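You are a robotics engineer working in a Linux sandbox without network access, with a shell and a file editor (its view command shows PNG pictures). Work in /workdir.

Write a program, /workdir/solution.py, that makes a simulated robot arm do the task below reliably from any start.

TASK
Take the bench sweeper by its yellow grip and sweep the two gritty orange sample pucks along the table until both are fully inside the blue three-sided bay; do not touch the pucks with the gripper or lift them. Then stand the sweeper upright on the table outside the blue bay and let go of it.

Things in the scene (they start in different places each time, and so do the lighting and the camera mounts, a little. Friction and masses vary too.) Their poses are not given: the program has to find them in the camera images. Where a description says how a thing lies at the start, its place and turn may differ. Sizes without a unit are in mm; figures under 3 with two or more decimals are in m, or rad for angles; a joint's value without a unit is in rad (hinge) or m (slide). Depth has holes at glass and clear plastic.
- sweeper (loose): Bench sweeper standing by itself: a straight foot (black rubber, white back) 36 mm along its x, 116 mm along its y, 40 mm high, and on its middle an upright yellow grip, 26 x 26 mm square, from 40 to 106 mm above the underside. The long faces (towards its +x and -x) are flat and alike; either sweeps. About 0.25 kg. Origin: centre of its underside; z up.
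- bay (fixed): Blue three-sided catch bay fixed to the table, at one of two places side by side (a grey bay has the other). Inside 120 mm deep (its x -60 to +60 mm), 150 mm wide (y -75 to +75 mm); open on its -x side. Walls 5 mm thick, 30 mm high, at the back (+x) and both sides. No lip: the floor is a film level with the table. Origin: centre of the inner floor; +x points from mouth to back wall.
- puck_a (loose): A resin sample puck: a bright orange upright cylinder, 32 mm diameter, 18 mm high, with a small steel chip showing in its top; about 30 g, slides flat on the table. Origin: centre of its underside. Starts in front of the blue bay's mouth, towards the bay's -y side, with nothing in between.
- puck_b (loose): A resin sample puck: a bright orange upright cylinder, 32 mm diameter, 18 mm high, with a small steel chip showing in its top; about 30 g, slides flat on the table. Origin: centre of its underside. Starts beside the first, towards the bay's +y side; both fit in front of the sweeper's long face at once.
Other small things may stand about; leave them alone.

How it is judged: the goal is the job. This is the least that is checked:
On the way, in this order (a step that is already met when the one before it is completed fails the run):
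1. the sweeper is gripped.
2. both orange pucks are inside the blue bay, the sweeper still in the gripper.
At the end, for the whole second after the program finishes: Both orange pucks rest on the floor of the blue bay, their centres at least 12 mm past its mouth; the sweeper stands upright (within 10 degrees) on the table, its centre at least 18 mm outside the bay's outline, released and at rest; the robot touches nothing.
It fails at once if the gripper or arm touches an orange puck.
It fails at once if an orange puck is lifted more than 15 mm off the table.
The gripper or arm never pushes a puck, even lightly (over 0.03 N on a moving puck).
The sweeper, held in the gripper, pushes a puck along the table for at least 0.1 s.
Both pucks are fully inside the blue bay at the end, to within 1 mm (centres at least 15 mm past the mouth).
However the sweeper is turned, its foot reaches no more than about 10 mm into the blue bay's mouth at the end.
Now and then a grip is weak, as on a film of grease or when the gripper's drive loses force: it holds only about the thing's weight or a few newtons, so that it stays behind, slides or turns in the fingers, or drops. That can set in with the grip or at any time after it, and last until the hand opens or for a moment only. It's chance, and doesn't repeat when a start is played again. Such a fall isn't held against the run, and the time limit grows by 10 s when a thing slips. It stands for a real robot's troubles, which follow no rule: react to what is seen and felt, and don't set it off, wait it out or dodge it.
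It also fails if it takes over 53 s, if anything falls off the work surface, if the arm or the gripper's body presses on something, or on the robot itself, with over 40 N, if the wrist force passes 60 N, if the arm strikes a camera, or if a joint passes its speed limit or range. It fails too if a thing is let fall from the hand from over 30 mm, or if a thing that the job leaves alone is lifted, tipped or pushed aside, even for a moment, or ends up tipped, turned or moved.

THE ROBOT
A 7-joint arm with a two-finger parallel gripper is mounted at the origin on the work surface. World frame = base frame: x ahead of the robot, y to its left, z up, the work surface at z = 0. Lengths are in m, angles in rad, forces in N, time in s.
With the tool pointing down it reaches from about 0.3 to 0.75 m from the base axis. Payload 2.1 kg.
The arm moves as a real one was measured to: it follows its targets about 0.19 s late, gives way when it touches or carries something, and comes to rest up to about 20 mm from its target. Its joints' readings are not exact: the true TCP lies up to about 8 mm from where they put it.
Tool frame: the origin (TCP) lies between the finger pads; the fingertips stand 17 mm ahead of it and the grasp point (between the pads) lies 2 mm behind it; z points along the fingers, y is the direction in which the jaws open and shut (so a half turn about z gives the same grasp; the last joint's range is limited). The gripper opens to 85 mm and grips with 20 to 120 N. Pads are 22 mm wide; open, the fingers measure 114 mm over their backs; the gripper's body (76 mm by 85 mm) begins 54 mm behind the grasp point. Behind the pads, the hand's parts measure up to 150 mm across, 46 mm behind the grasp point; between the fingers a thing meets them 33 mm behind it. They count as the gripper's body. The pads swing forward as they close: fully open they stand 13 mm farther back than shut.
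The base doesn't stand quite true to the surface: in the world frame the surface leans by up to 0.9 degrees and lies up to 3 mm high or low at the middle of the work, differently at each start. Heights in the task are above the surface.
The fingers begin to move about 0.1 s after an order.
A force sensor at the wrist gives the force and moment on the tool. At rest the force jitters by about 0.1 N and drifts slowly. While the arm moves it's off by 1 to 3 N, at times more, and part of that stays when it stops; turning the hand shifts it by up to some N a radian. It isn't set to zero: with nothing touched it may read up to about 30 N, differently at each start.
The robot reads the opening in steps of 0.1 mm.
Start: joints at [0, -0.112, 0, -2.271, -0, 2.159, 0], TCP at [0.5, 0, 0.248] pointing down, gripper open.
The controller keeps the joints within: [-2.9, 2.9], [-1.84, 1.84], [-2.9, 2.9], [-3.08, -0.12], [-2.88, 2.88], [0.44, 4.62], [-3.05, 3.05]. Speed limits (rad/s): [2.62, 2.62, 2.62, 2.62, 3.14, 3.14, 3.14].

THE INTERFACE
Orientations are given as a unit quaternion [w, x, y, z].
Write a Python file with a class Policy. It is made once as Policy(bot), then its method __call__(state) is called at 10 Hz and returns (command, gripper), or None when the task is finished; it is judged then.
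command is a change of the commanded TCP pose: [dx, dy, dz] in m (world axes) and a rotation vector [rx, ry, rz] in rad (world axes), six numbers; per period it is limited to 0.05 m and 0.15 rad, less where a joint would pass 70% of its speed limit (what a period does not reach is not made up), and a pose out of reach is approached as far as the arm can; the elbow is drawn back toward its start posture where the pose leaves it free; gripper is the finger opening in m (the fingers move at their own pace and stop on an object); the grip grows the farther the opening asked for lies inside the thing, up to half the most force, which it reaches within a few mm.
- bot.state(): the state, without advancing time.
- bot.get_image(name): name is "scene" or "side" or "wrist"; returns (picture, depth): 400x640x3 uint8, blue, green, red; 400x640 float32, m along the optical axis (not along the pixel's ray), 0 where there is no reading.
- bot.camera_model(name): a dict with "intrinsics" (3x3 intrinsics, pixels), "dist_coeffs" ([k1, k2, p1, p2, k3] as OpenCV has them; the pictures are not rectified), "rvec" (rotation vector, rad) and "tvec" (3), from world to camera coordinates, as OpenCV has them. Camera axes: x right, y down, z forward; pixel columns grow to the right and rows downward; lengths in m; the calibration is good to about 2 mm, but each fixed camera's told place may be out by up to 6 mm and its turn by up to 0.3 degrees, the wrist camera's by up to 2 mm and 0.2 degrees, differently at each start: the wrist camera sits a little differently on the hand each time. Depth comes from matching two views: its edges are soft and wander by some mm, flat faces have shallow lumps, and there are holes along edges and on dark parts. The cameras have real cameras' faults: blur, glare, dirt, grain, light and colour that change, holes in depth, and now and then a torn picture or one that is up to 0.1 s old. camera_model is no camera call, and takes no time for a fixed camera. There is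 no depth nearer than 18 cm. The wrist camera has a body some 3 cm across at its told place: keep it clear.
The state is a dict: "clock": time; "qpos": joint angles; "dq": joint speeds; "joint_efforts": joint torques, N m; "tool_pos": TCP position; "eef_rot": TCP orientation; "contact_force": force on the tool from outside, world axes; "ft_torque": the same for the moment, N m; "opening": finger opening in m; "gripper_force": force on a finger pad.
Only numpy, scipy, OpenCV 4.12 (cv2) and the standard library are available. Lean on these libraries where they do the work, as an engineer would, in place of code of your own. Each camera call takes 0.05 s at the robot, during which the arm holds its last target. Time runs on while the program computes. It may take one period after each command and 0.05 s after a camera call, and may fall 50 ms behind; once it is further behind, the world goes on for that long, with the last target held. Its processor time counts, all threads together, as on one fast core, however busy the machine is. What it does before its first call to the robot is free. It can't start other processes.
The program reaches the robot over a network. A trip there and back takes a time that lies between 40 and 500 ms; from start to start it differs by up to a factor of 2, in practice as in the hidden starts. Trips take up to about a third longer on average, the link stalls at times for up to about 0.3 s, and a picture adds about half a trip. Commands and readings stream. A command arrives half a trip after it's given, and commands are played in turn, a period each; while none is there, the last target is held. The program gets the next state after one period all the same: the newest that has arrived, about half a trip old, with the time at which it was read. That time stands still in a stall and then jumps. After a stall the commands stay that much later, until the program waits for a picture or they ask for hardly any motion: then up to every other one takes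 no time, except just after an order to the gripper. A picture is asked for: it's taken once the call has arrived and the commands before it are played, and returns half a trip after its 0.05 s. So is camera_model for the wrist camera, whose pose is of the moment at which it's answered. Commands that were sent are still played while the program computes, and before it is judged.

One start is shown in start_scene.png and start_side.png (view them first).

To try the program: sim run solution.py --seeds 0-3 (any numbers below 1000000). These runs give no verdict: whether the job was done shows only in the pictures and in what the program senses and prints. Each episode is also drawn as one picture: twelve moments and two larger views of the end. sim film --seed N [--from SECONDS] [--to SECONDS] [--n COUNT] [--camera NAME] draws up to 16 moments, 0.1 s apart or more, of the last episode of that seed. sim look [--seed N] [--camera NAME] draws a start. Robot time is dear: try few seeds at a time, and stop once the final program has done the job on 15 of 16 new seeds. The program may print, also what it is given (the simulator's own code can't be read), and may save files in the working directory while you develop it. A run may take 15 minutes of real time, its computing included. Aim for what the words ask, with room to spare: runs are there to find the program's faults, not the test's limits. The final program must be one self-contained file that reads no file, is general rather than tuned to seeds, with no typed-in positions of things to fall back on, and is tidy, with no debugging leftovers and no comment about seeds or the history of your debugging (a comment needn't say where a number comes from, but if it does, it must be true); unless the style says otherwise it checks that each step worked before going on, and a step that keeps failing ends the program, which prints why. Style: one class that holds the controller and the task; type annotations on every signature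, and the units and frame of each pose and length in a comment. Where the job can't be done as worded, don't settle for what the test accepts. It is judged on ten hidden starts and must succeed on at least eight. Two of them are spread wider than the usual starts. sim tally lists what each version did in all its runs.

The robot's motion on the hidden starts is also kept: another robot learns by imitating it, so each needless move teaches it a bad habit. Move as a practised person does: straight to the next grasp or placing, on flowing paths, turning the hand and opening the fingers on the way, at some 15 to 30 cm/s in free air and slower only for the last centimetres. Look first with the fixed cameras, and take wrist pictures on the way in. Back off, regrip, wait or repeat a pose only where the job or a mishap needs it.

View /workdir/start_scene.png

View /workdir/start_side.png

```bash
cd /workdir; ls -la; sim --help; sim run --help; sim look --help; sim film --help; nproc; python3 -c "import cv2,scipy;print(cv2.__version__,scipy.__version__)"
```

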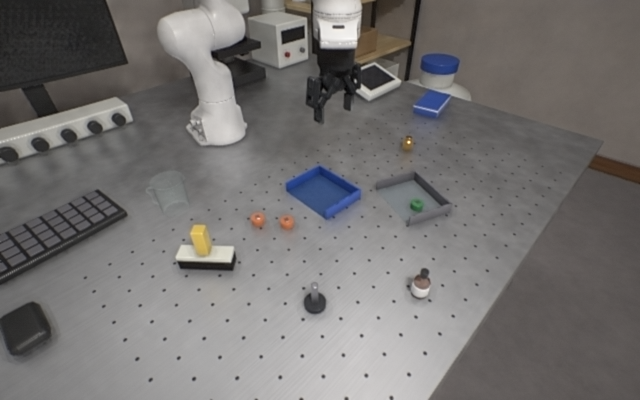

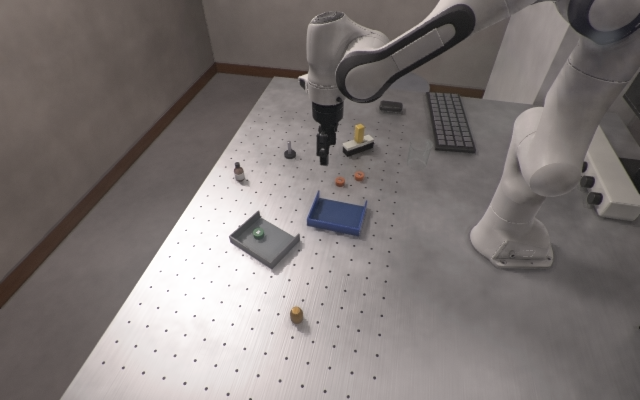

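```text
total 552
drwxr-xr-x  3 agent agent   4096 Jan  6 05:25 .
drwxr-xr-x 23 root  root    4096 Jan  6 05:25 ..
drwxr-xr-x  2 agent agent   4096 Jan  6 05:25 pics
-rw-r--r--  1 agent agent 277899 Jan  1  1970 start_scene.png
-rw-r--r--  1 agent agent 273646 Jan  1  1970 start_side.png
usage: sim [-h] {run,look,film,tally} ...

positional arguments:
  {run,look,film,tally}

options:
  -h, --help            show this help message and exit
usage: sim run [-h] [--seeds SEEDS] [--film] program

positional arguments:
  program

options:
  -h, --help     show this help message and exit
  --seeds SEEDS
  --film
usage: sim look [-h] [--seed SEED] [--camera CAMERA]

options:
  -h, --help       show this help message and exit
  --seed SEED
  --camera CAMERA
usage: sim film [-h] [--seed SEED] [--from START] [--to STOP] [--n N]
                [--camera CAMERA]

options:
  -h, --help       show this help message and exit
  --seed SEED
  --from START
  --to STOP
  --n N
  --camera CAMERA
4
4.12.0 1.16.1
```

```bash
cd /workdir; for s in 1 2 3 4 5 6; do sim look --seed $s; done; sim look --seed 1 --camera wrist; ls pics; sim tally
```

```text
picture: /workdir/pics/look_1.png
picture: /workdir/pics/look_2.png
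picture: /workdir/pics/look_3.png
picture: /workdir/pics/look_4.png
picture: /workdir/pics/look_5.png
picture: /workdir/pics/look_6.png
picture: /workdir/pics/look_7.png
look_1.png
look_2.png
look_3.png
look_4.png
look_5.png
look_6.png
look_7.png
no runs yet
```

```bash
cd /workdir; python3 -c "
import cv2,numpy as np
I=[cv2.imread(f'pics/look_{i}.png') for i in range(1,8)];print([i.shape for i in I])
cv2.imwrite('m.png',np.vstack([np.hstack(I[i:i+2]) for i in (0,2,4)]))"
```

View /workdir/m.png

View /workdir/pics/look_7.png

```text
[(400, 640, 3), (400, 640, 3), (400, 640, 3), (400, 640, 3), (400, 640, 3), (400, 640, 3), (400, 640, 3)]
```

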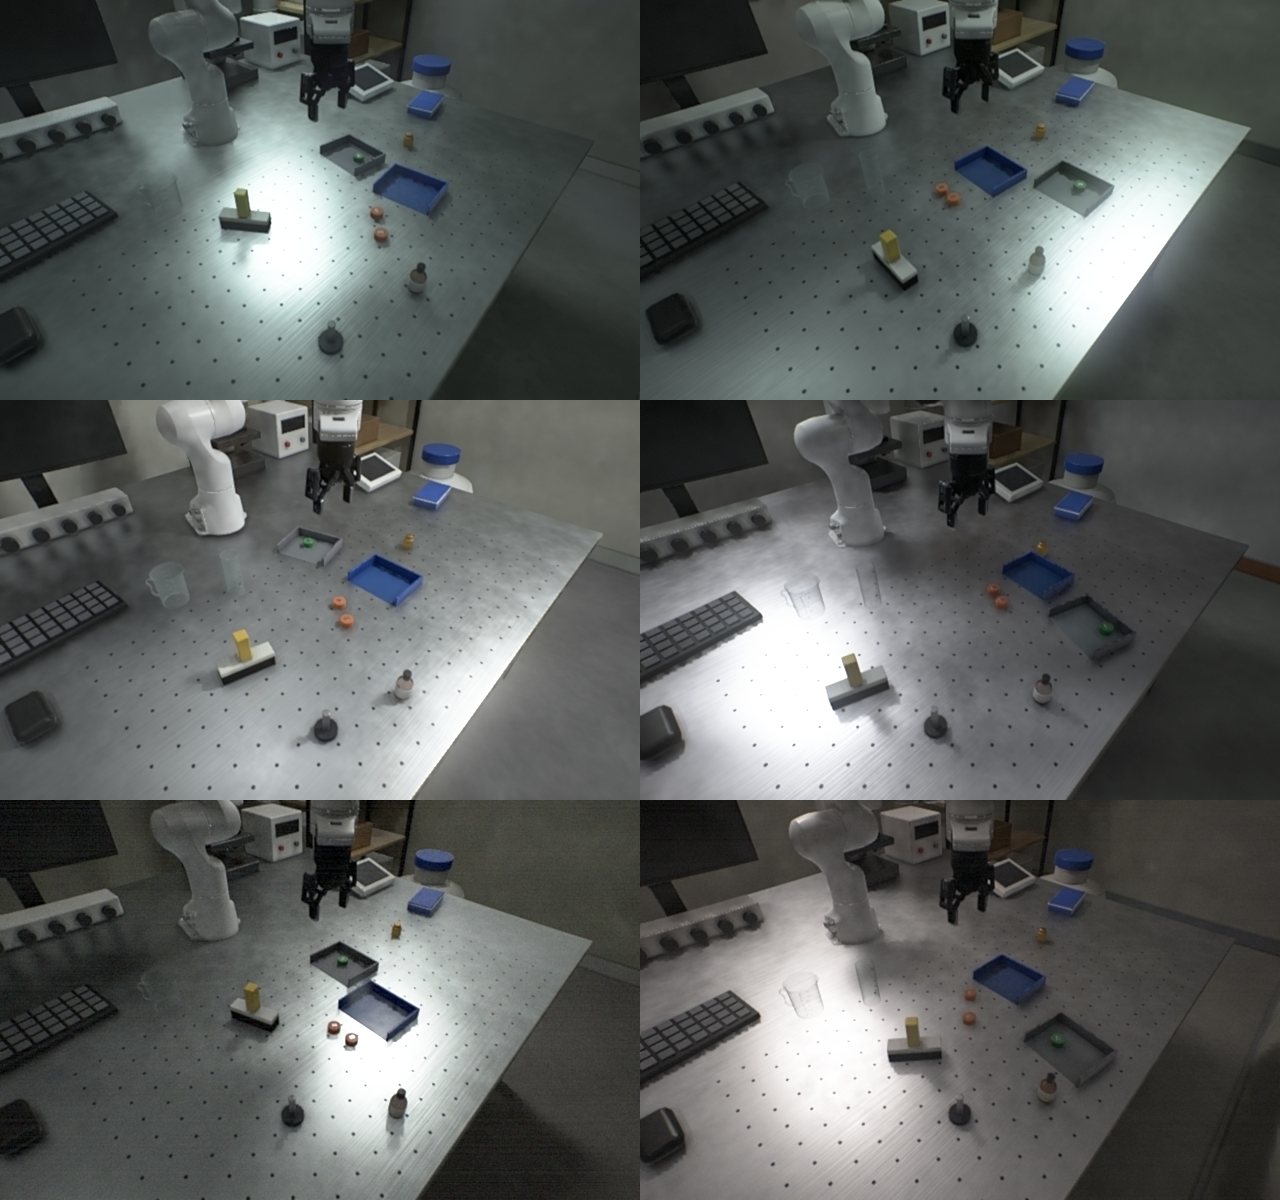

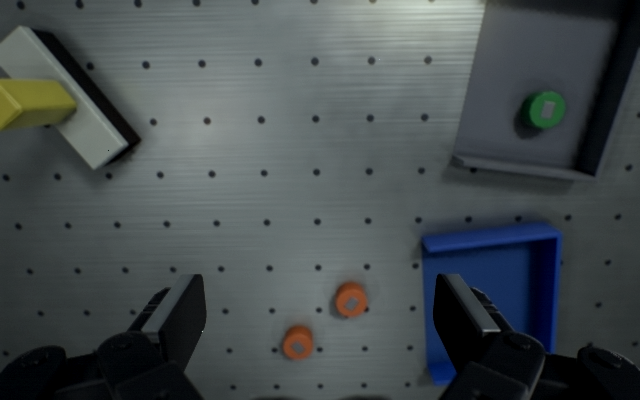

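```bash
cd /workdir; mkdir -p data; cat > probe.py <<'E'
import numpy as np, pickle, time, os
class Policy:
    def __init__(s,bot):
        s.bot=bot
    def __call__(s,st):
        d={'st':st}
        for n in ('scene','side','wrist'):
            t=s.bot.state()['clock']
            d[n]=(s.bot.get_image(n),s.bot.camera_model(n))
            print(n,t,s.bot.state()['clock'])
        pickle.dump(d,open(f'/workdir/data/p_{time.time():.3f}.pkl','wb'))
        print(st); print(d['wrist'][1]); print(d['scene'][1]);print(d['side'][1])
        return None
E
time sim run probe.py --seeds 1-12 | head -150; ls data
```

```text
seed 1: ran (1.71 s)
  peaks (forces smoothed over 0.04 s; joint_speed as a share of its limit): {'wrist_N': 0.04, 'joint_speed': 0.0}
  printed:
    scene 0.0 0.1
    side 0.1 0.225
    wrist 0.225 0.3833
    {'clock': 0.0, 'qpos': array([ 5.06211729e-06, -1.04909710e-01,  5.17849911e-06, -2.27001584e+00,
            7.83976409e-06,  2.15923921e+00, -1.19129638e-05]), 'dq': array([-2.55708074e-03, -9.87155086e-05,  2.64850824e-03,  2.38138024e-03,
            1.58891613e-03,  2.23185131e-03,  6.84710882e-04]), 'joint_efforts': array([-1.32765097e-02, -2.75875785e+01, -4.55474721e-02,  2.34568418e+01,
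            6.90814024e-01,  2.58582160e+00, -3.48568505e-02]), 'tool_pos': array([4.99761181e-01, 6.39082557e-06, 2.45328398e-01]), 'eef_rot': array([-2.98554112e-06,  9.99995697e-01,  8.87636095e-06, -2.93345677e-03]), 'contact_force': array([ 1.0654041 , -6.80029607, -3.08358868]), 'ft_torque': array([-0.01728227,  0.03445445, -0.0998145 ]), 'gripper_force': 0.0, 'opening': 0.085358}
    {'intrinsics': array([[392.94,   0.  , 317.83],
           [  0.  , 392.35, 203.05],
           [  0.  ,   0.  ,   1.  ]]), 'dist_coeffs': array([-0.05118,  0.06242,  0.00037,  0.00159, -0.02186]), 'rvec': array([-2.06516708, -2.06501521, -0.30117346]), 'tvec': array([ 0.00186676, -0.51334006,  0.2326096 ])}
    {'intrinsics': array([[352.43333333,   0.        , 319.5       ],
           [  0.        , 352.43333333, 199.5       ],
           [  0.        ,   0.        ,   1.        ]]), 'dist_coeffs': array([-0.05,  0.06,  0.  ,  0.  ,  0.  ]), 'rvec': array([ 2.11695533,  0.82725485, -0.40469374]), 'tvec': array([-0.34506479, -0.21502268,  1.1889879 ])}
    {'intrinsics': array([[363.08333333,   0.        , 323.55      ],
           [  0.        , 362.63333333, 200.54166667],
           [  0.        ,   0.        ,   1.        ]]), 'dist_coeffs': array([-0.05472,  0.05893, -0.00073,  0.0007 , -0.01938]), 'rvec': array([ 0.2700191 , -2.80892751,  1.19257007]), 'tvec': array([0.50199752, 0.12918871, 1.06914413])}
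seed 2: ran (1.67 s)
  peaks (forces smoothed over 0.04 s; joint_speed as a share of its limit): {'wrist_N': 0.03, 'joint_speed': 0.0}
  printed:
    scene 0.0 0.1
    side 0.1 0.2083
    wrist 0.2083 0.3583
    {'clock': 0.0, 'qpos': array([ 4.35303942e-05, -1.04953300e-01,  2.37724135e-05, -2.26999647e+00,
           -2.33436769e-05,  2.15926306e+00,  6.83514522e-06]), 'dq': array([ 0.00169938,  0.00104567,  0.00212545, -0.00234389,  0.00174742,
            0.00048525,  0.00062853]), 'joint_efforts': array([ -0.31299414, -28.00073138,  -0.41439168,  23.27558604,
             0.65881512,   2.54270826,  -0.07110225]), 'tool_pos': array([4.99779250e-01, 2.93787318e-05, 2.45360980e-01]), 'eef_rot': array([ 1.10419304e-05,  9.99995823e-01,  3.66716111e-05, -2.89004923e-03]), 'contact_force': array([ -0.27733542,  -2.59610129, -10.26119898]), 'ft_torque': array([ 0.17840446, -0.01402058, -0.00270052]), 'gripper_force': 0.0, 'opening': 0.085358}
    {'intrinsics': array([[392.94,   0.  , 317.83],
           [  0.  , 392.35, 203.05],
           [  0.  ,   0.  ,   1.  ]]), 'dist_coeffs': array([-0.05118,  0.06242,  0.00037,  0.00159, -0.02186]), 'rvec': array([-2.0651451 , -2.0649934 , -0.30121111]), 'tvec': array([ 0.00187219, -0.51335127,  0.23260517])}
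    {'intrinsics': array([[352.43333333,   0.        , 319.5       ],
           [  0.        , 352.43333333, 199.5       ],
           [  0.        ,   0.        ,   1.        ]]), 'dist_coeffs': array([-0.05,  0.06,  0.  ,  0.  ,  0.  ]), 'rvec': array([ 2.15164824,  0.87933066, -0.41332149]), 'tvec': array([-0.32657443, -0.25170892,  1.19280196])}
    {'intrinsics': array([[363.08333333,   0.        , 323.55      ],
           [  0.        , 362.63333333, 200.54166667],
           [  0.        ,   0.        ,   1.        ]]), 'dist_coeffs': array([-0.05472,  0.05893, -0.00073,  0.0007 , -0.01938]), 'rvec': array([ 0.31884551, -2.79879964,  1.17472111]), 'tvec': array([0.50759658, 0.15545635, 1.07579557])}
seed 3: ran (1.76 s)
  peaks (forces smoothed over 0.04 s; joint_speed as a share of its limit): {'wrist_N': 0.05, 'joint_speed': 0.0}
  printed:
    scene 0.0 0.1083
    side 0.1083 0.2417
    wrist 0.2417 0.4333
    {'clock': 0.0, 'qpos': array([ 1.56743638e-05, -1.04994180e-01, -4.79999655e-06, -2.27000736e+00,
            4.63503727e-05,  2.15922778e+00,  1.58682928e-05]), 'dq': array([ 0.00029305,  0.00148286, -0.00073898, -0.00164662, -0.00030651,
           -0.00165726,  0.00028514]), 'joint_efforts': array([-1.04877755e-01, -2.82938955e+01, -2.06250013e-01,  2.31287028e+01,
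            6.54274985e-01,  2.53651024e+00, -2.59503730e-02]), 'tool_pos': array([4.99769049e-01, 1.33833155e-05, 2.45373448e-01]), 'eef_rot': array([-1.94529195e-05,  9.99995816e-01, -1.54022669e-05, -2.89269874e-03]), 'contact_force': array([ 3.36802165, -0.01069571,  0.32009105]), 'ft_torque': array([-0.00323395, -0.04946752,  0.00060099]), 'gripper_force': 0.0, 'opening': 0.085358}
    {'intrinsics': array([[392.94,   0.  , 317.83],
           [  0.  , 392.35, 203.05],
           [  0.  ,   0.  ,   1.  ]]), 'dist_coeffs': array([-0.05118,  0.06242,  0.00037,  0.00159, -0.02186]), 'rvec': array([-2.06512734, -2.06497557, -0.30124112]), 'tvec': array([ 0.00186628, -0.51335813,  0.23260359])}
    {'intrinsics': array([[352.43333333,   0.        , 319.5       ],
           [  0.        , 352.43333333, 199.5       ],
           [  0.        ,   0.        ,   1.        ]]), 'dist_coeffs': array([-0.05,  0.06,  0.  ,  0.  ,  0.  ]), 'rvec': array([ 2.15364983,  0.88536998, -0.3861773 ]), 'tvec': array([-0.32864579, -0.26155304,  1.19423109])}
    {'intrinsics': array([[363.08333333,   0.        , 323.55      ],
           [  0.        , 362.63333333, 200.54166667],
           [  0.        ,   0.        ,   1.        ]]), 'dist_coeffs': array([-0.05472,  0.05893, -0.00073,  0.0007 , -0.01938]), 'rvec': array([ 0.2984104 , -2.76802273,  1.23509091]), 'tvec': array([0.4826496 , 0.15301513, 1.051236  ])}
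seed 4: ran (1.68 s)
  peaks (forces smoothed over 0.04 s; joint_speed as a share of its limit): {'wrist_N': 0.03, 'joint_speed': 0.0}
  printed:
    scene 0.0 0.0833
    side 0.0833 0.2083
    wrist 0.2083 0.3667
    {'clock': 0.0, 'qpos': array([ 1.18761790e-05, -1.04919414e-01,  1.57011119e-05, -2.26997221e+00,
            1.39468260e-05,  2.15922106e+00, -4.57922978e-05]), 'dq': array([-8.69449654e-04, -1.29350454e-03, -1.91132582e-03,  4.77783500e-04,
            9.67354967e-04, -4.44211721e-04,  4.52348884e-05]), 'joint_efforts': array([  0.04552679, -27.74056681,  -0.03569281,  23.38852682,
             0.6513193 ,   2.6132467 ,  -0.08054815]), 'tool_pos': array([4.99775154e-01, 1.59696991e-05, 2.45351348e-01]), 'eef_rot': array([-4.99380641e-06,  9.99995748e-01,  3.27515713e-05, -2.91586498e-03]), 'contact_force': array([-8.38547575, -0.7039339 , -2.534992  ]), 'ft_torque': array([ 0.00501066,  0.22206971, -0.03660091]), 'gripper_force': 0.0, 'opening': 0.085358}
    {'intrinsics': array([[392.94,   0.  , 317.83],
           [  0.  , 392.35, 203.05],
           [  0.  ,   0.  ,   1.  ]]), 'dist_coeffs': array([-0.05118,  0.06242,  0.00037,  0.00159, -0.02186]), 'rvec': array([-2.0651624 , -2.06501109, -0.30118106]), 'tvec': array([ 0.00186603, -0.51334186,  0.23260982])}
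    {'intrinsics': array([[352.43333333,   0.        , 319.5       ],
           [  0.        , 352.43333333, 199.5       ],
           [  0.        ,   0.        ,   1.        ]]), 'dist_coeffs': array([-0.05,  0.06,  0.  ,  0.  ,  0.  ]), 'rvec': array([ 2.12369591,  0.87241855, -0.43914639]), 'tvec': array([-0.32550137, -0.20290599,  1.20152585])}
    {'intrinsics': array([[363.08333333,   0.        , 323.55      ],
           [  0.        , 362.63333333, 200.54166667],
           [  0.        ,   0.        ,   1.        ]]), 'dist_coeffs': array([-0.05472,  0.05893, -0.00073,  0.0007 , -0.01938]), 'rvec': array([ 0.25242173, -2.83985137,  1.19119357]), 'tvec': array([0.47883372, 0.14782766, 1.07497213])}
seed 5: ran (1.69 s)
  peaks (forces smoothed over 0.04 s; joint_speed as a share of its limit): {'wrist_N': 0.06, 'joint_speed': 0.0}
  printed:
    scene 0.0 0.1
    side 0.1 0.2167
    wrist 0.2167 0.375
    {'clock': 0.0, 'qpos': array([ 1.81214294e-05, -1.04974549e-01,  8.26411994e-06, -2.27004163e+00,
            1.91346351e-05,  2.15918688e+00, -5.44751817e-05]), 'dq': array([-0.00154422, -0.0023075 ,  0.00058782, -0.00028984,  0.00110447,
           -0.00352601, -0.00259148]), 'joint_efforts': array([-3.54909427e-01, -2.79631736e+01, -4.52401913e-01,  2.32539381e+01,
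            6.36160609e-01,  2.54025149e+00, -1.89869132e-02]), 'tool_pos': array([4.99742467e-01, 1.63452685e-05, 2.45344654e-01]), 'eef_rot': array([-7.55118034e-06,  9.99995677e-01,  3.50727155e-05, -2.94009550e-03]), 'contact_force': array([ 1.63708365, -8.39846084, -1.64093358]), 'ft_torque': array([-0.56828105, -0.13639694,  0.14712181]), 'gripper_force': 0.0, 'opening': 0.085358}
    {'intrinsics': array([[392.94,   0.  , 317.83],
           [  0.  , 392.35, 203.05],
           [  0.  ,   0.  ,   1.  ]]), 'dist_coeffs': array([-0.05118,  0.06242,  0.00037,  0.00159, -0.02186]), 'rvec': array([-2.06514911, -2.06499788, -0.30120357]), 'tvec': array([ 0.0018704 , -0.51334934,  0.23260593])}
    {'intrinsics': array([[352.43333333,   0.        , 319.5       ],
           [  0.        , 352.43333333, 199.5       ],
           [  0.        ,   0.        ,   1.        ]]), 'dist_coeffs': array([-0.05,  0.06,  0.  ,  0.  ,  0.  ]), 'rvec': array([ 2.12772149,  0.86362659, -0.37362717]), 'tvec': array([-0.34486961, -0.23736272,  1.19146929])}
    {'intrinsics': array([[363.08333333,   0.        , 323.55      ],
           [  0.        , 362.63333333, 200.54166667],
           [  0.        ,   0.        ,   1.        ]]), 'dist_coeffs': array([-0.05472,  0.05893, -0.00073,  0.0007 , -0.01938]), 'rvec': array([ 0.26849731, -2.78818543,  1.18608644]), 'tvec': array([0.49439289, 0.14368133, 1.06158345])}
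seed 6: ran (1.69 s)
  peaks (forces smoothed over 0.04 s; joint_speed as a share of its limit): {'wrist_N': 0.04, 'joint_speed': 0.0}
  printed:
    scene 0.0 0.1
    side 0.1 0.2167
    wrist 0.2167 0.375
    {'clock': 0.0, 'qpos': array([-2.59895640e-05, -1.04948565e-01,  7.27923495e-06, -2.27000608e+00,
           -3.25747258e-05,  2.15925678e+00, -5.28078057e-06]), 'dq': array([ 0.00016118, -0.00152034, -0.00108632,  0.00053502,  0.0003981 ,
           -0.00064867,  0.00052688]), 'joint_efforts': array([ -0.06805436, -27.63392401,  -0.16010941,  23.40567397,
             0.62867575,   2.58908443,  -0.0591315 ]), 'tool_pos': array([ 4.99773233e-01, -1.49835537e-05,  2.45353737e-01]), 'eef_rot': array([ 1.38679093e-05,  9.99995794e-01,  2.34418552e-06, -2.90036119e-03]), 'contact_force': array([-3.73005469,  9.49802943,  1.05797535]), 'ft_torque': array([ 0.25350082,  0.13510736, -0.31827865]), 'gripper_force': 0.0, 'opening': 0.085358}
    {'intrinsics': array([[392.94,   0.  , 317.83],
           [  0.  , 392.35, 203.05],
           [  0.  ,   0.  ,   1.  ]]), 'dist_coeffs': array([-0.05118,  0.06242,  0.00037,  0.00159, -0.02186]), 'rvec': array([-2.06516506, -2.06501313, -0.30117709]), 'tvec': array([ 0.00186634, -0.51334079,  0.23260988])}
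    {'intrinsics': array([[352.43333333,   0.        , 319.5       ],
           [  0.        , 352.43333333, 199.5       ],
           [  0.        ,   0.        ,   1.        ]]), 'dist_coeffs': array([-0.05,  0.06,  0.  ,  0.  ,  0.  ]), 'rvec': array([ 2.13776174,  0.84722448, -0.39719409]), 'tvec': array([-0.3458359 , -0.21756103,  1.19583205])}
    {'intrinsics': array([[363.08333333,   0.        , 323.55      ],
           [  0.        , 362.63333333, 200.54166667],
           [  0.        ,   0.        ,   1.        ]]), 'dist_coeffs': array([-0.05472,  0.05893, -0.00073,  0.0007 , -0.01938]), 'rvec': array([ 0.3071262 , -2.81468462,  1.22304299]), 'tvec': array([0.482094  , 0.17155132, 1.06361886])}
seed 7: ran (1.71 s)
  peaks (forces smoothed over 0.04 s; joint_speed as a share of its limit): {'wrist_N': 0.04, 'joint_speed': 0.0}
  printed:
    scene 0.0 0.0917
    side 0.0917 0.2083
    wrist 0.2083 0.3833
    {'clock': 0.0, 'qpos': array([-1.57833473e-05, -1.04964799e-01,  1.16516152e-06, -2.27005691e+00,
            1.40747005e-05,  2.15919772e+00, -6.52362121e-06]), 'dq': array([ 9.10630871e-05,  2.48553009e-04,  2.26643851e-03, -1.82771871e-03,
            1.00408067e-03,  8.73890324e-04, -1.35698618e-03]), 'joint_efforts': array([ -0.28536804, -28.13461234,  -0.48349068,  23.27326214,
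             0.63682045,   2.49322294,  -0.03035288]), 'tool_pos': array([ 4.99738200e-01, -4.92280064e-06,  2.45333828e-01]), 'eef_rot': array([-5.81246107e-06,  9.99995657e-01, -7.97384083e-06, -2.94719027e-03]), 'contact_force': array([ 1.99564019, -6.67109013,  0.73966615]), 'ft_torque': array([-0.15279855, -0.04978214, -0.0737522 ]), 'gripper_force': 0.0, 'opening': 0.085358}
    {'intrinsics': array([[392.94,   0.  , 317.83],
           [  0.  , 392.35, 203.05],
           [  0.  ,   0.  ,   1.  ]]), 'dist_coeffs': array([-0.05118,  0.06242,  0.00037,  0.00159, -0.02186]), 'rvec': array([-2.0651389 , -2.0649865 , -0.30122197]), 'tvec': array([ 0.00186767, -0.51335206,  0.23260654])}
    {'intrinsics': array([[352.43333333,   0.        , 319.5       ],
           [  0.        , 352.43333333, 199.5       ],
           [  0.        ,   0.        ,   1.        ]]), 'dist_coeffs': array([-0.05,  0.06,  0.  ,  0.  ,  0.  ]), 'rvec': array([ 2.14781507,  0.81212387, -0.39355936]), 'tvec': array([-0.34591646, -0.22558878,  1.16977564])}
    {'intrinsics': array([[363.08333333,   0.        , 323.55      ],
           [  0.        , 362.63333333, 200.54166667],
           [  0.        ,   0.        ,   1.        ]]), 'dist_coeffs': array([-0.05472,  0.05893, -0.00073,  0.0007 , -0.01938]), 'rvec': array([ 0.26217633, -2.80881945,  1.1342188 ]), 'tvec': array([0.48902474, 0.11200954, 1.0559087 ])}
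seed 8: ran (1.68 s)
  peaks (forces smoothed over 0.04 s; joint_speed as a share of its limit): {'wrist_N': 0.02, 'joint_speed': 0.0}
  printed:
    scene 0.0 0.1
    side 0.1 0.2083
    wrist 0.2083 0.3667
    {'clock': 0.0, 'qpos': array([ 6.85288529e-06, -1.04948994e-01, -4.38335720e-05, -2.26997726e+00,
            3.35803372e-05,  2.15926523e+00,  2.08139162e-05]), 'dq': array([ 9.34874969e-06,  1.11102065e-04,  6.86217482e-04,  7.31835471e-04,
            1.07781315e-03, -2.10343705e-03, -2.68502511e-03]), 'joint_efforts': array([  0.06904669, -27.83566716,  -0.0672534 ,  23.31356989,
             0.67290447,   2.56273816,  -0.0643144 ]), 'tool_pos': array([ 4.99787331e-01, -1.22426246e-05,  2.45367675e-01]), 'eef_rot': array([-1.62578665e-05,  9.99995848e-01, -3.81302055e-05, -2.88151333e-03]), 'contact_force': array([-0.14502223,  0.34731767,  6.02554555]), 'ft_torque': array([ 0.0613975 ,  0.09073235, -0.00965108]), 'gripper_force': 0.0, 'opening': 0.085358}
    {'intrinsics': array([[392.94,   0.  , 317.83],
           [  0.  , 392.35, 203.05],
           [  0.  ,   0.  ,   1.  ]]), 'dist_coeffs': array([-0.05118,  0.06242,  0.00037,  0.00159, -0.02186]), 'rvec': array([-2.0651574 , -2.06500534, -0.30119047]), 'tvec': array([ 0.00187256, -0.51334458,  0.23260829])}
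    {'intrinsics': array([[352.43333333,   0.        , 319.5       ],
           [  0.        , 352.43333333, 199.5       ],
           [  0.        ,   0.        ,   1.        ]]), 'dist_coeffs': array([-0.05,  0.06,  0.  ,  0.  ,  0.  ]), 'rvec': array([ 2.09505109,  0.89062694, -0.45296188]), 'tvec': array([-0.30198218, -0.22017387,  1.2106501 ])}
    {'intrinsics': array([[363.08333333,   0.        , 323.55      ],
p_1799213227.608.pkl
p_1799213227.646.pkl
p_1799213227.652.pkl
p_1799213227.665.pkl
p_1799213232.282.pkl
p_1799213232.425.pkl
p_1799213233.661.pkl
p_1799213233.832.pkl

real	0m11.438s
user	0m0.033s
sys	0m0.008s
```

```bash
cd /workdir; ls data | wc -l; cat > viz.py <<'E'
import numpy as np,cv2,pickle,glob
from scipy.spatial.transform import Rotation as Rot
np.set_printoptions(precision=4,suppress=True)
def ortho(img,cam,z=0,res=0.0015):
    X,Y=np.meshgrid(np.arange(0.2,0.85,res),np.arange(-0.45,0.4,res),indexing='ij')
    P=np.stack([X,Y,X*0+z],-1)
    uv=cv2.projectPoints(P.reshape(-1,3),cam['rvec'],cam['tvec'],cam['intrinsics'],cam['dist_coeffs'])[0].reshape(*X.shape,2).astype('f4')
    return cv2.remap(img,uv[...,0],uv[...,1],cv2.INTER_LINEAR)
if __name__=='__main__':
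  rows=[]
  for f in sorted(glob.glob('data/p_*')):
    d=pickle.load(open(f,'rb'))
    rows.append(np.hstack([ortho(d[n][0][0],d[n][1]) for n in ('scene','side','wrist')]))
  for n in ('scene','side','wrist'):
    c=d[n][1];R=cv2.Rodrigues(c['rvec'])[0];print(n,-R.T@c['tvec'],R)
  cv2.imwrite('m.png',np.vstack(rows[:4]));cv2.imwrite('m2.png',np.vstack(rows[4:8]))
  D=[np.hstack([cv2.applyColorMap(np.clip(d[n][0][1]/m*255,0,255).astype('u1'),cv2.COLORMAP_TURBO),d[n][0][0]]) for n,m in (('scene',1.6),('side',1.6),('wrist',.45))]
  cv2.imwrite('m3.png',np.vstack(D))
E
python3 viz.py
```

View /workdir/m.png

View /workdir/m2.png

View /workdir/m3.png

```text
11
scene [ 0.9594 -0.5033  0.5983] [[ 0.6997  0.7145 -0.0004]
 [ 0.4755 -0.4661 -0.7461]
 [-0.5332  0.5219 -0.6658]]
side [0.3521 0.7497 0.8551] [[-0.9833 -0.182  -0.0064]
 [-0.1255  0.7025 -0.7005]
 [ 0.1319 -0.688  -0.7136]]
wrist [ 0.4252 -0.0017  0.3699] [[ 0.0002  1.     -0.0008]
 [ 0.9581  0.      0.2864]
 [ 0.2864 -0.0008 -0.9581]]
```

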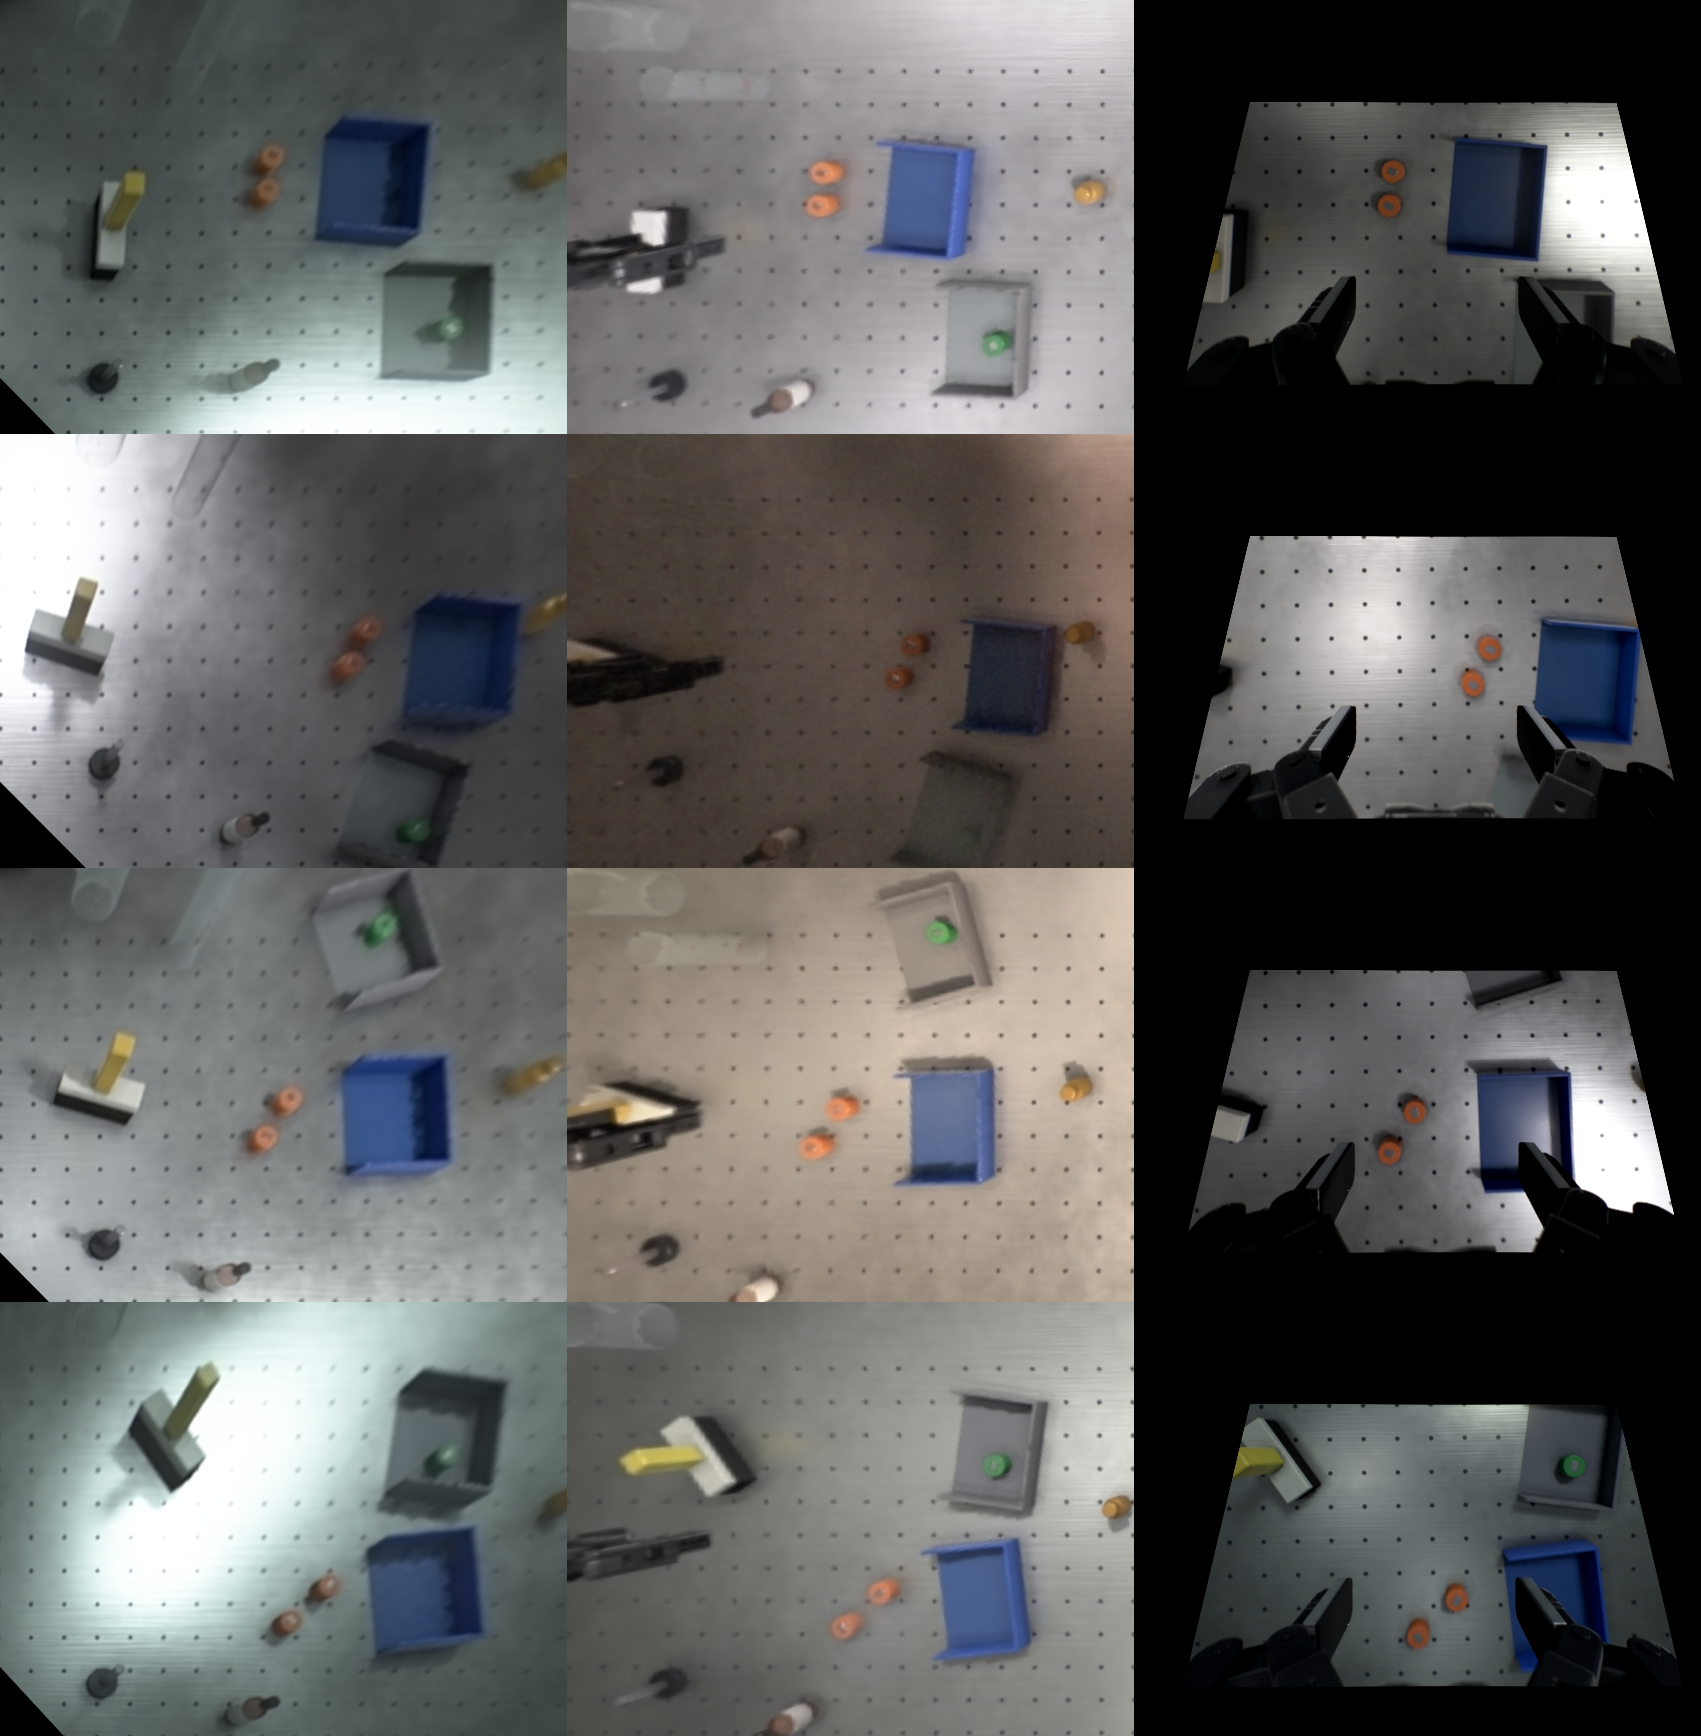

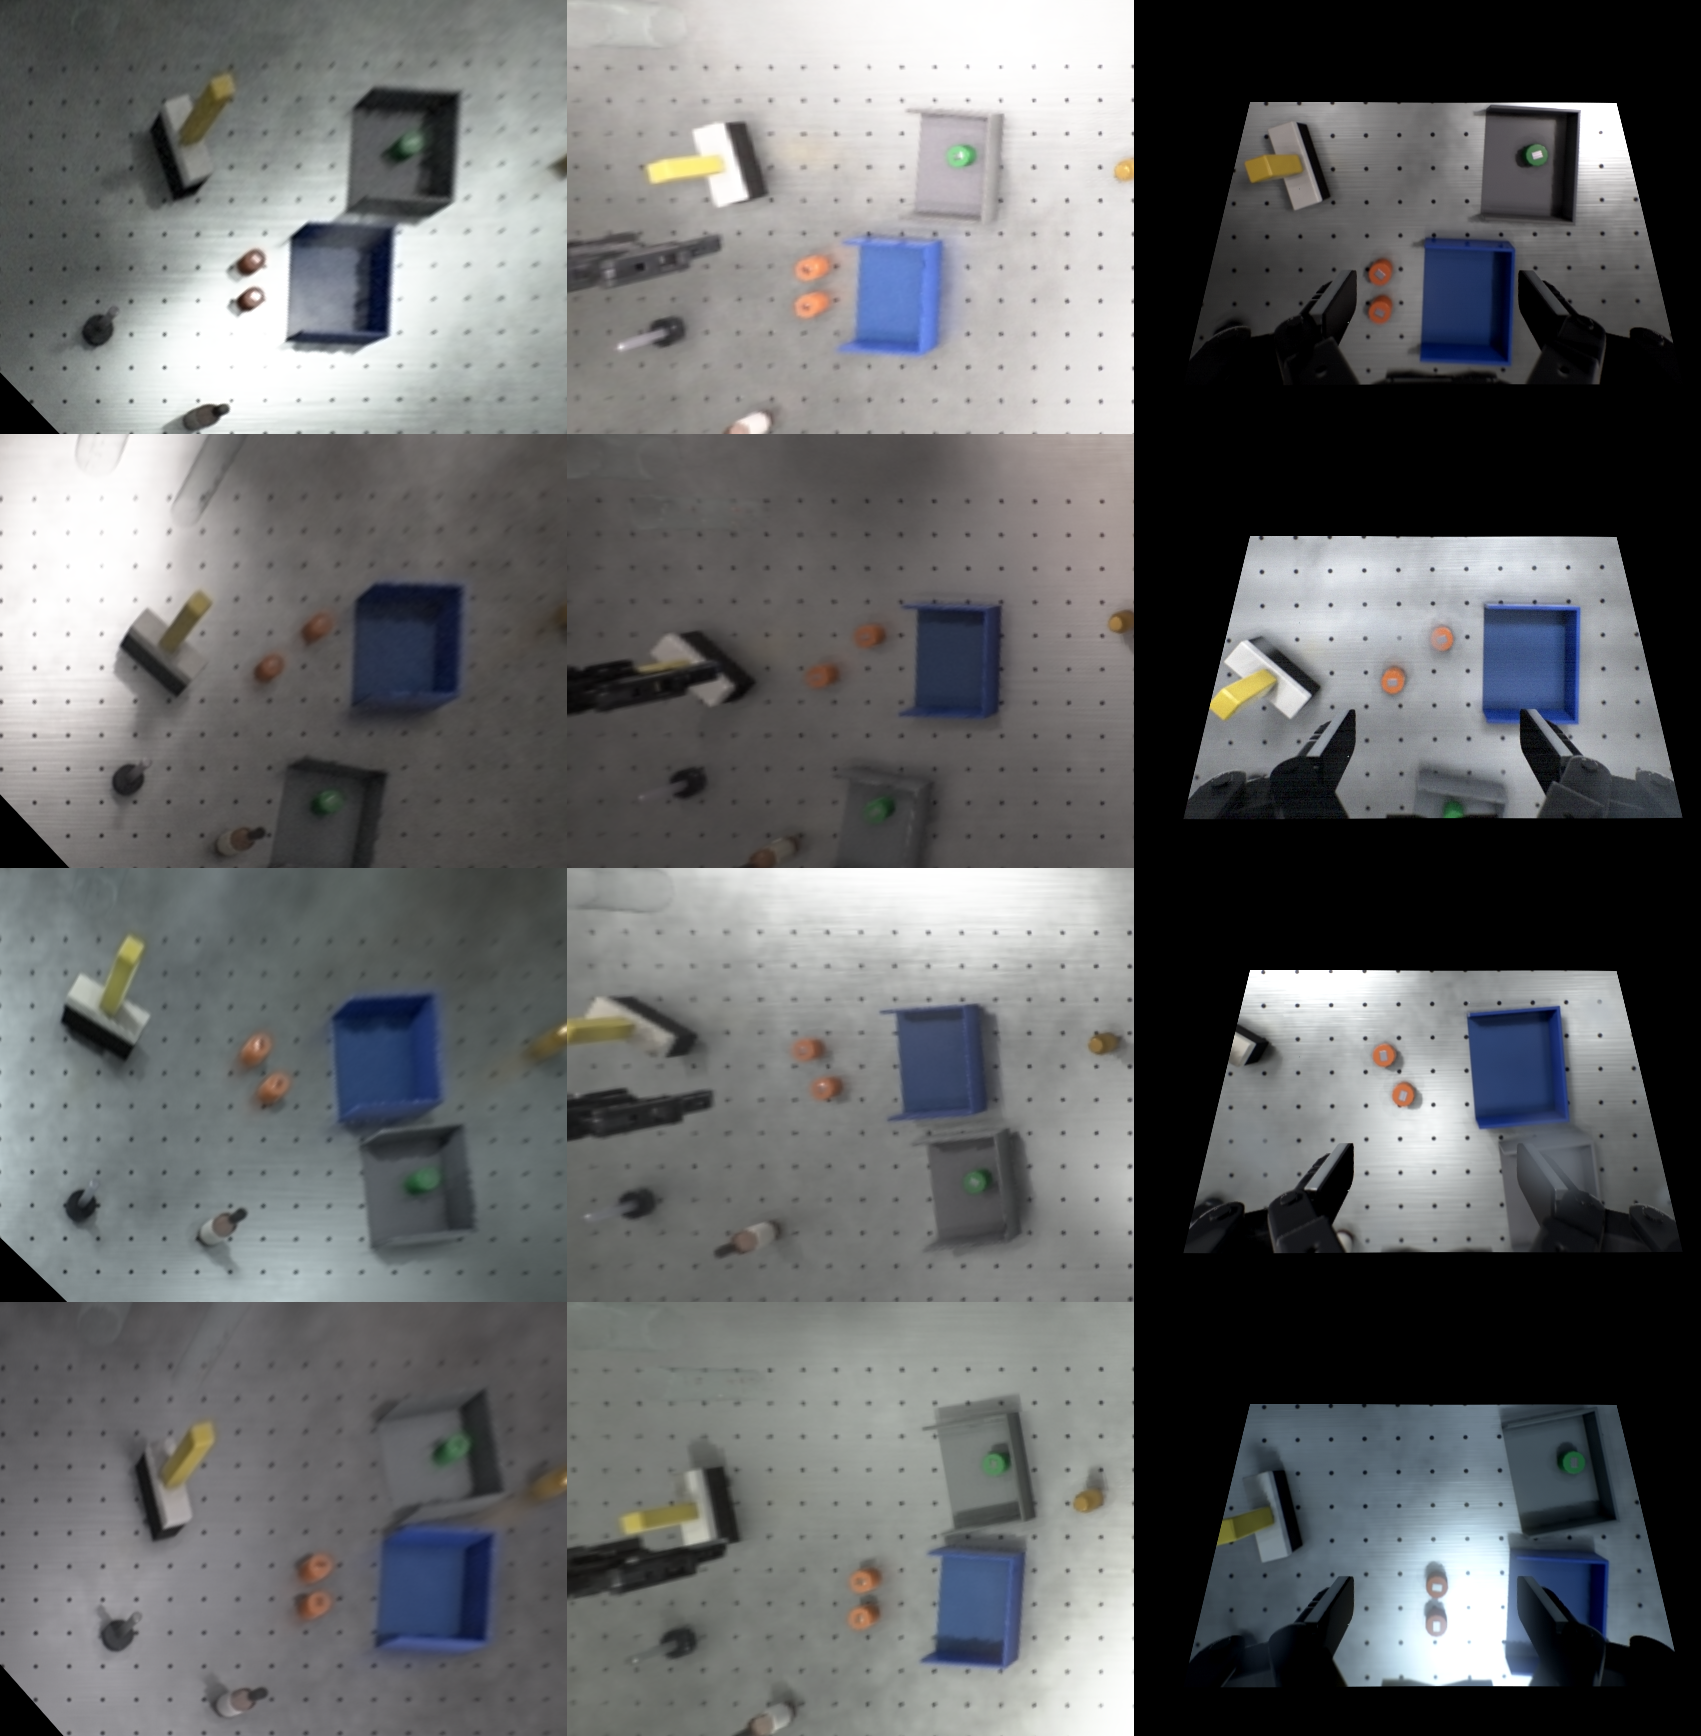

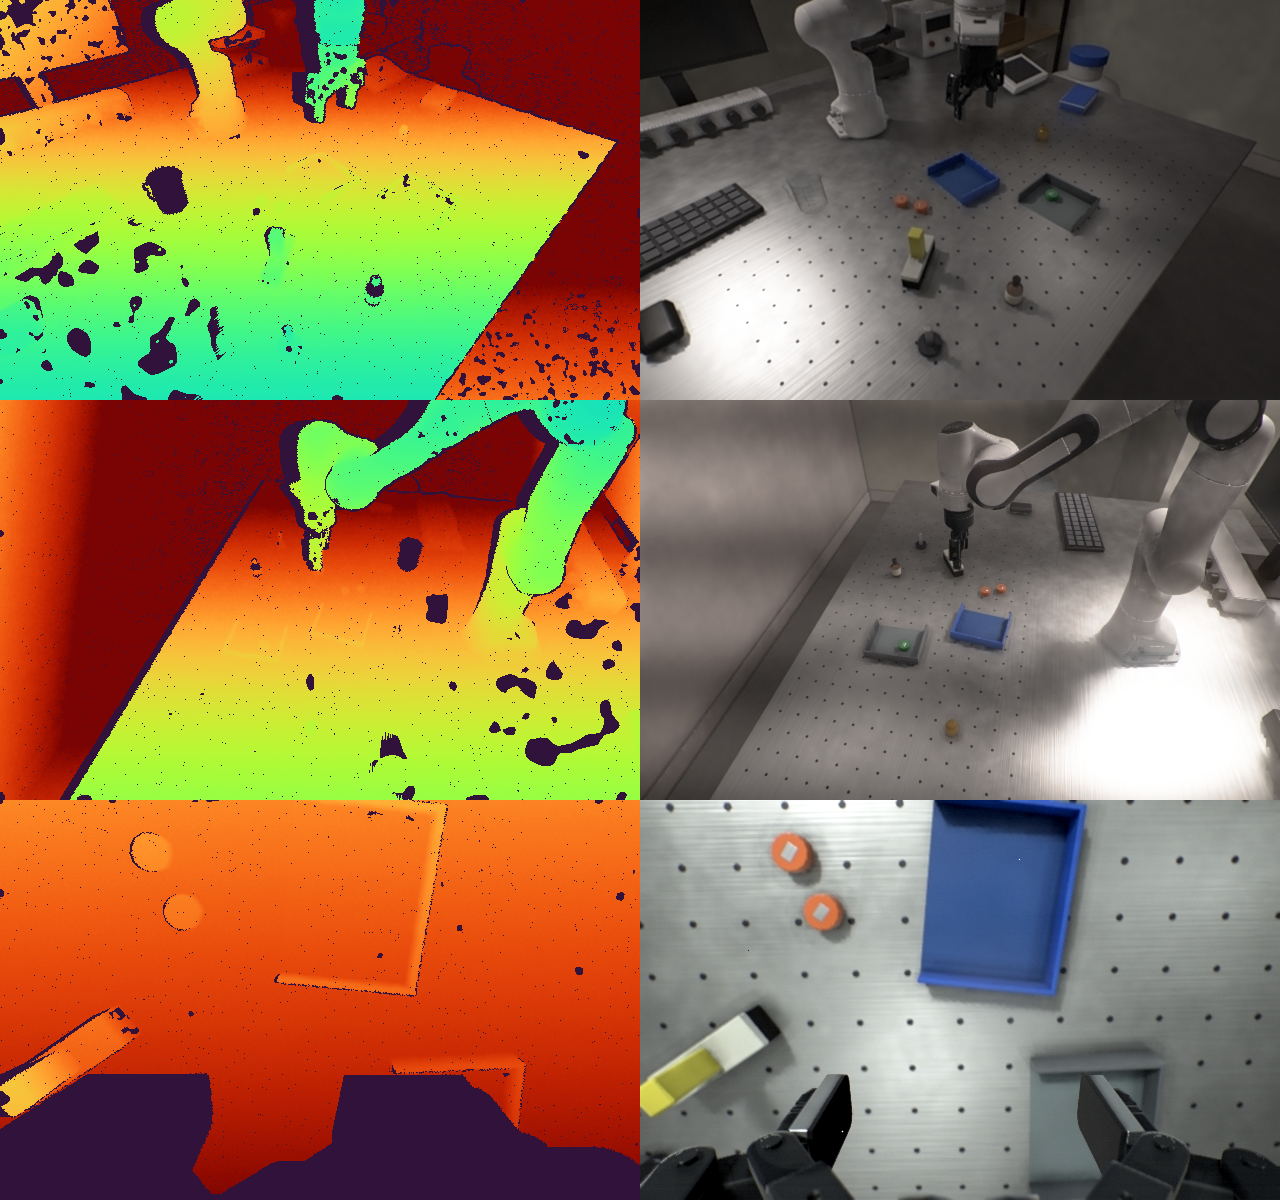

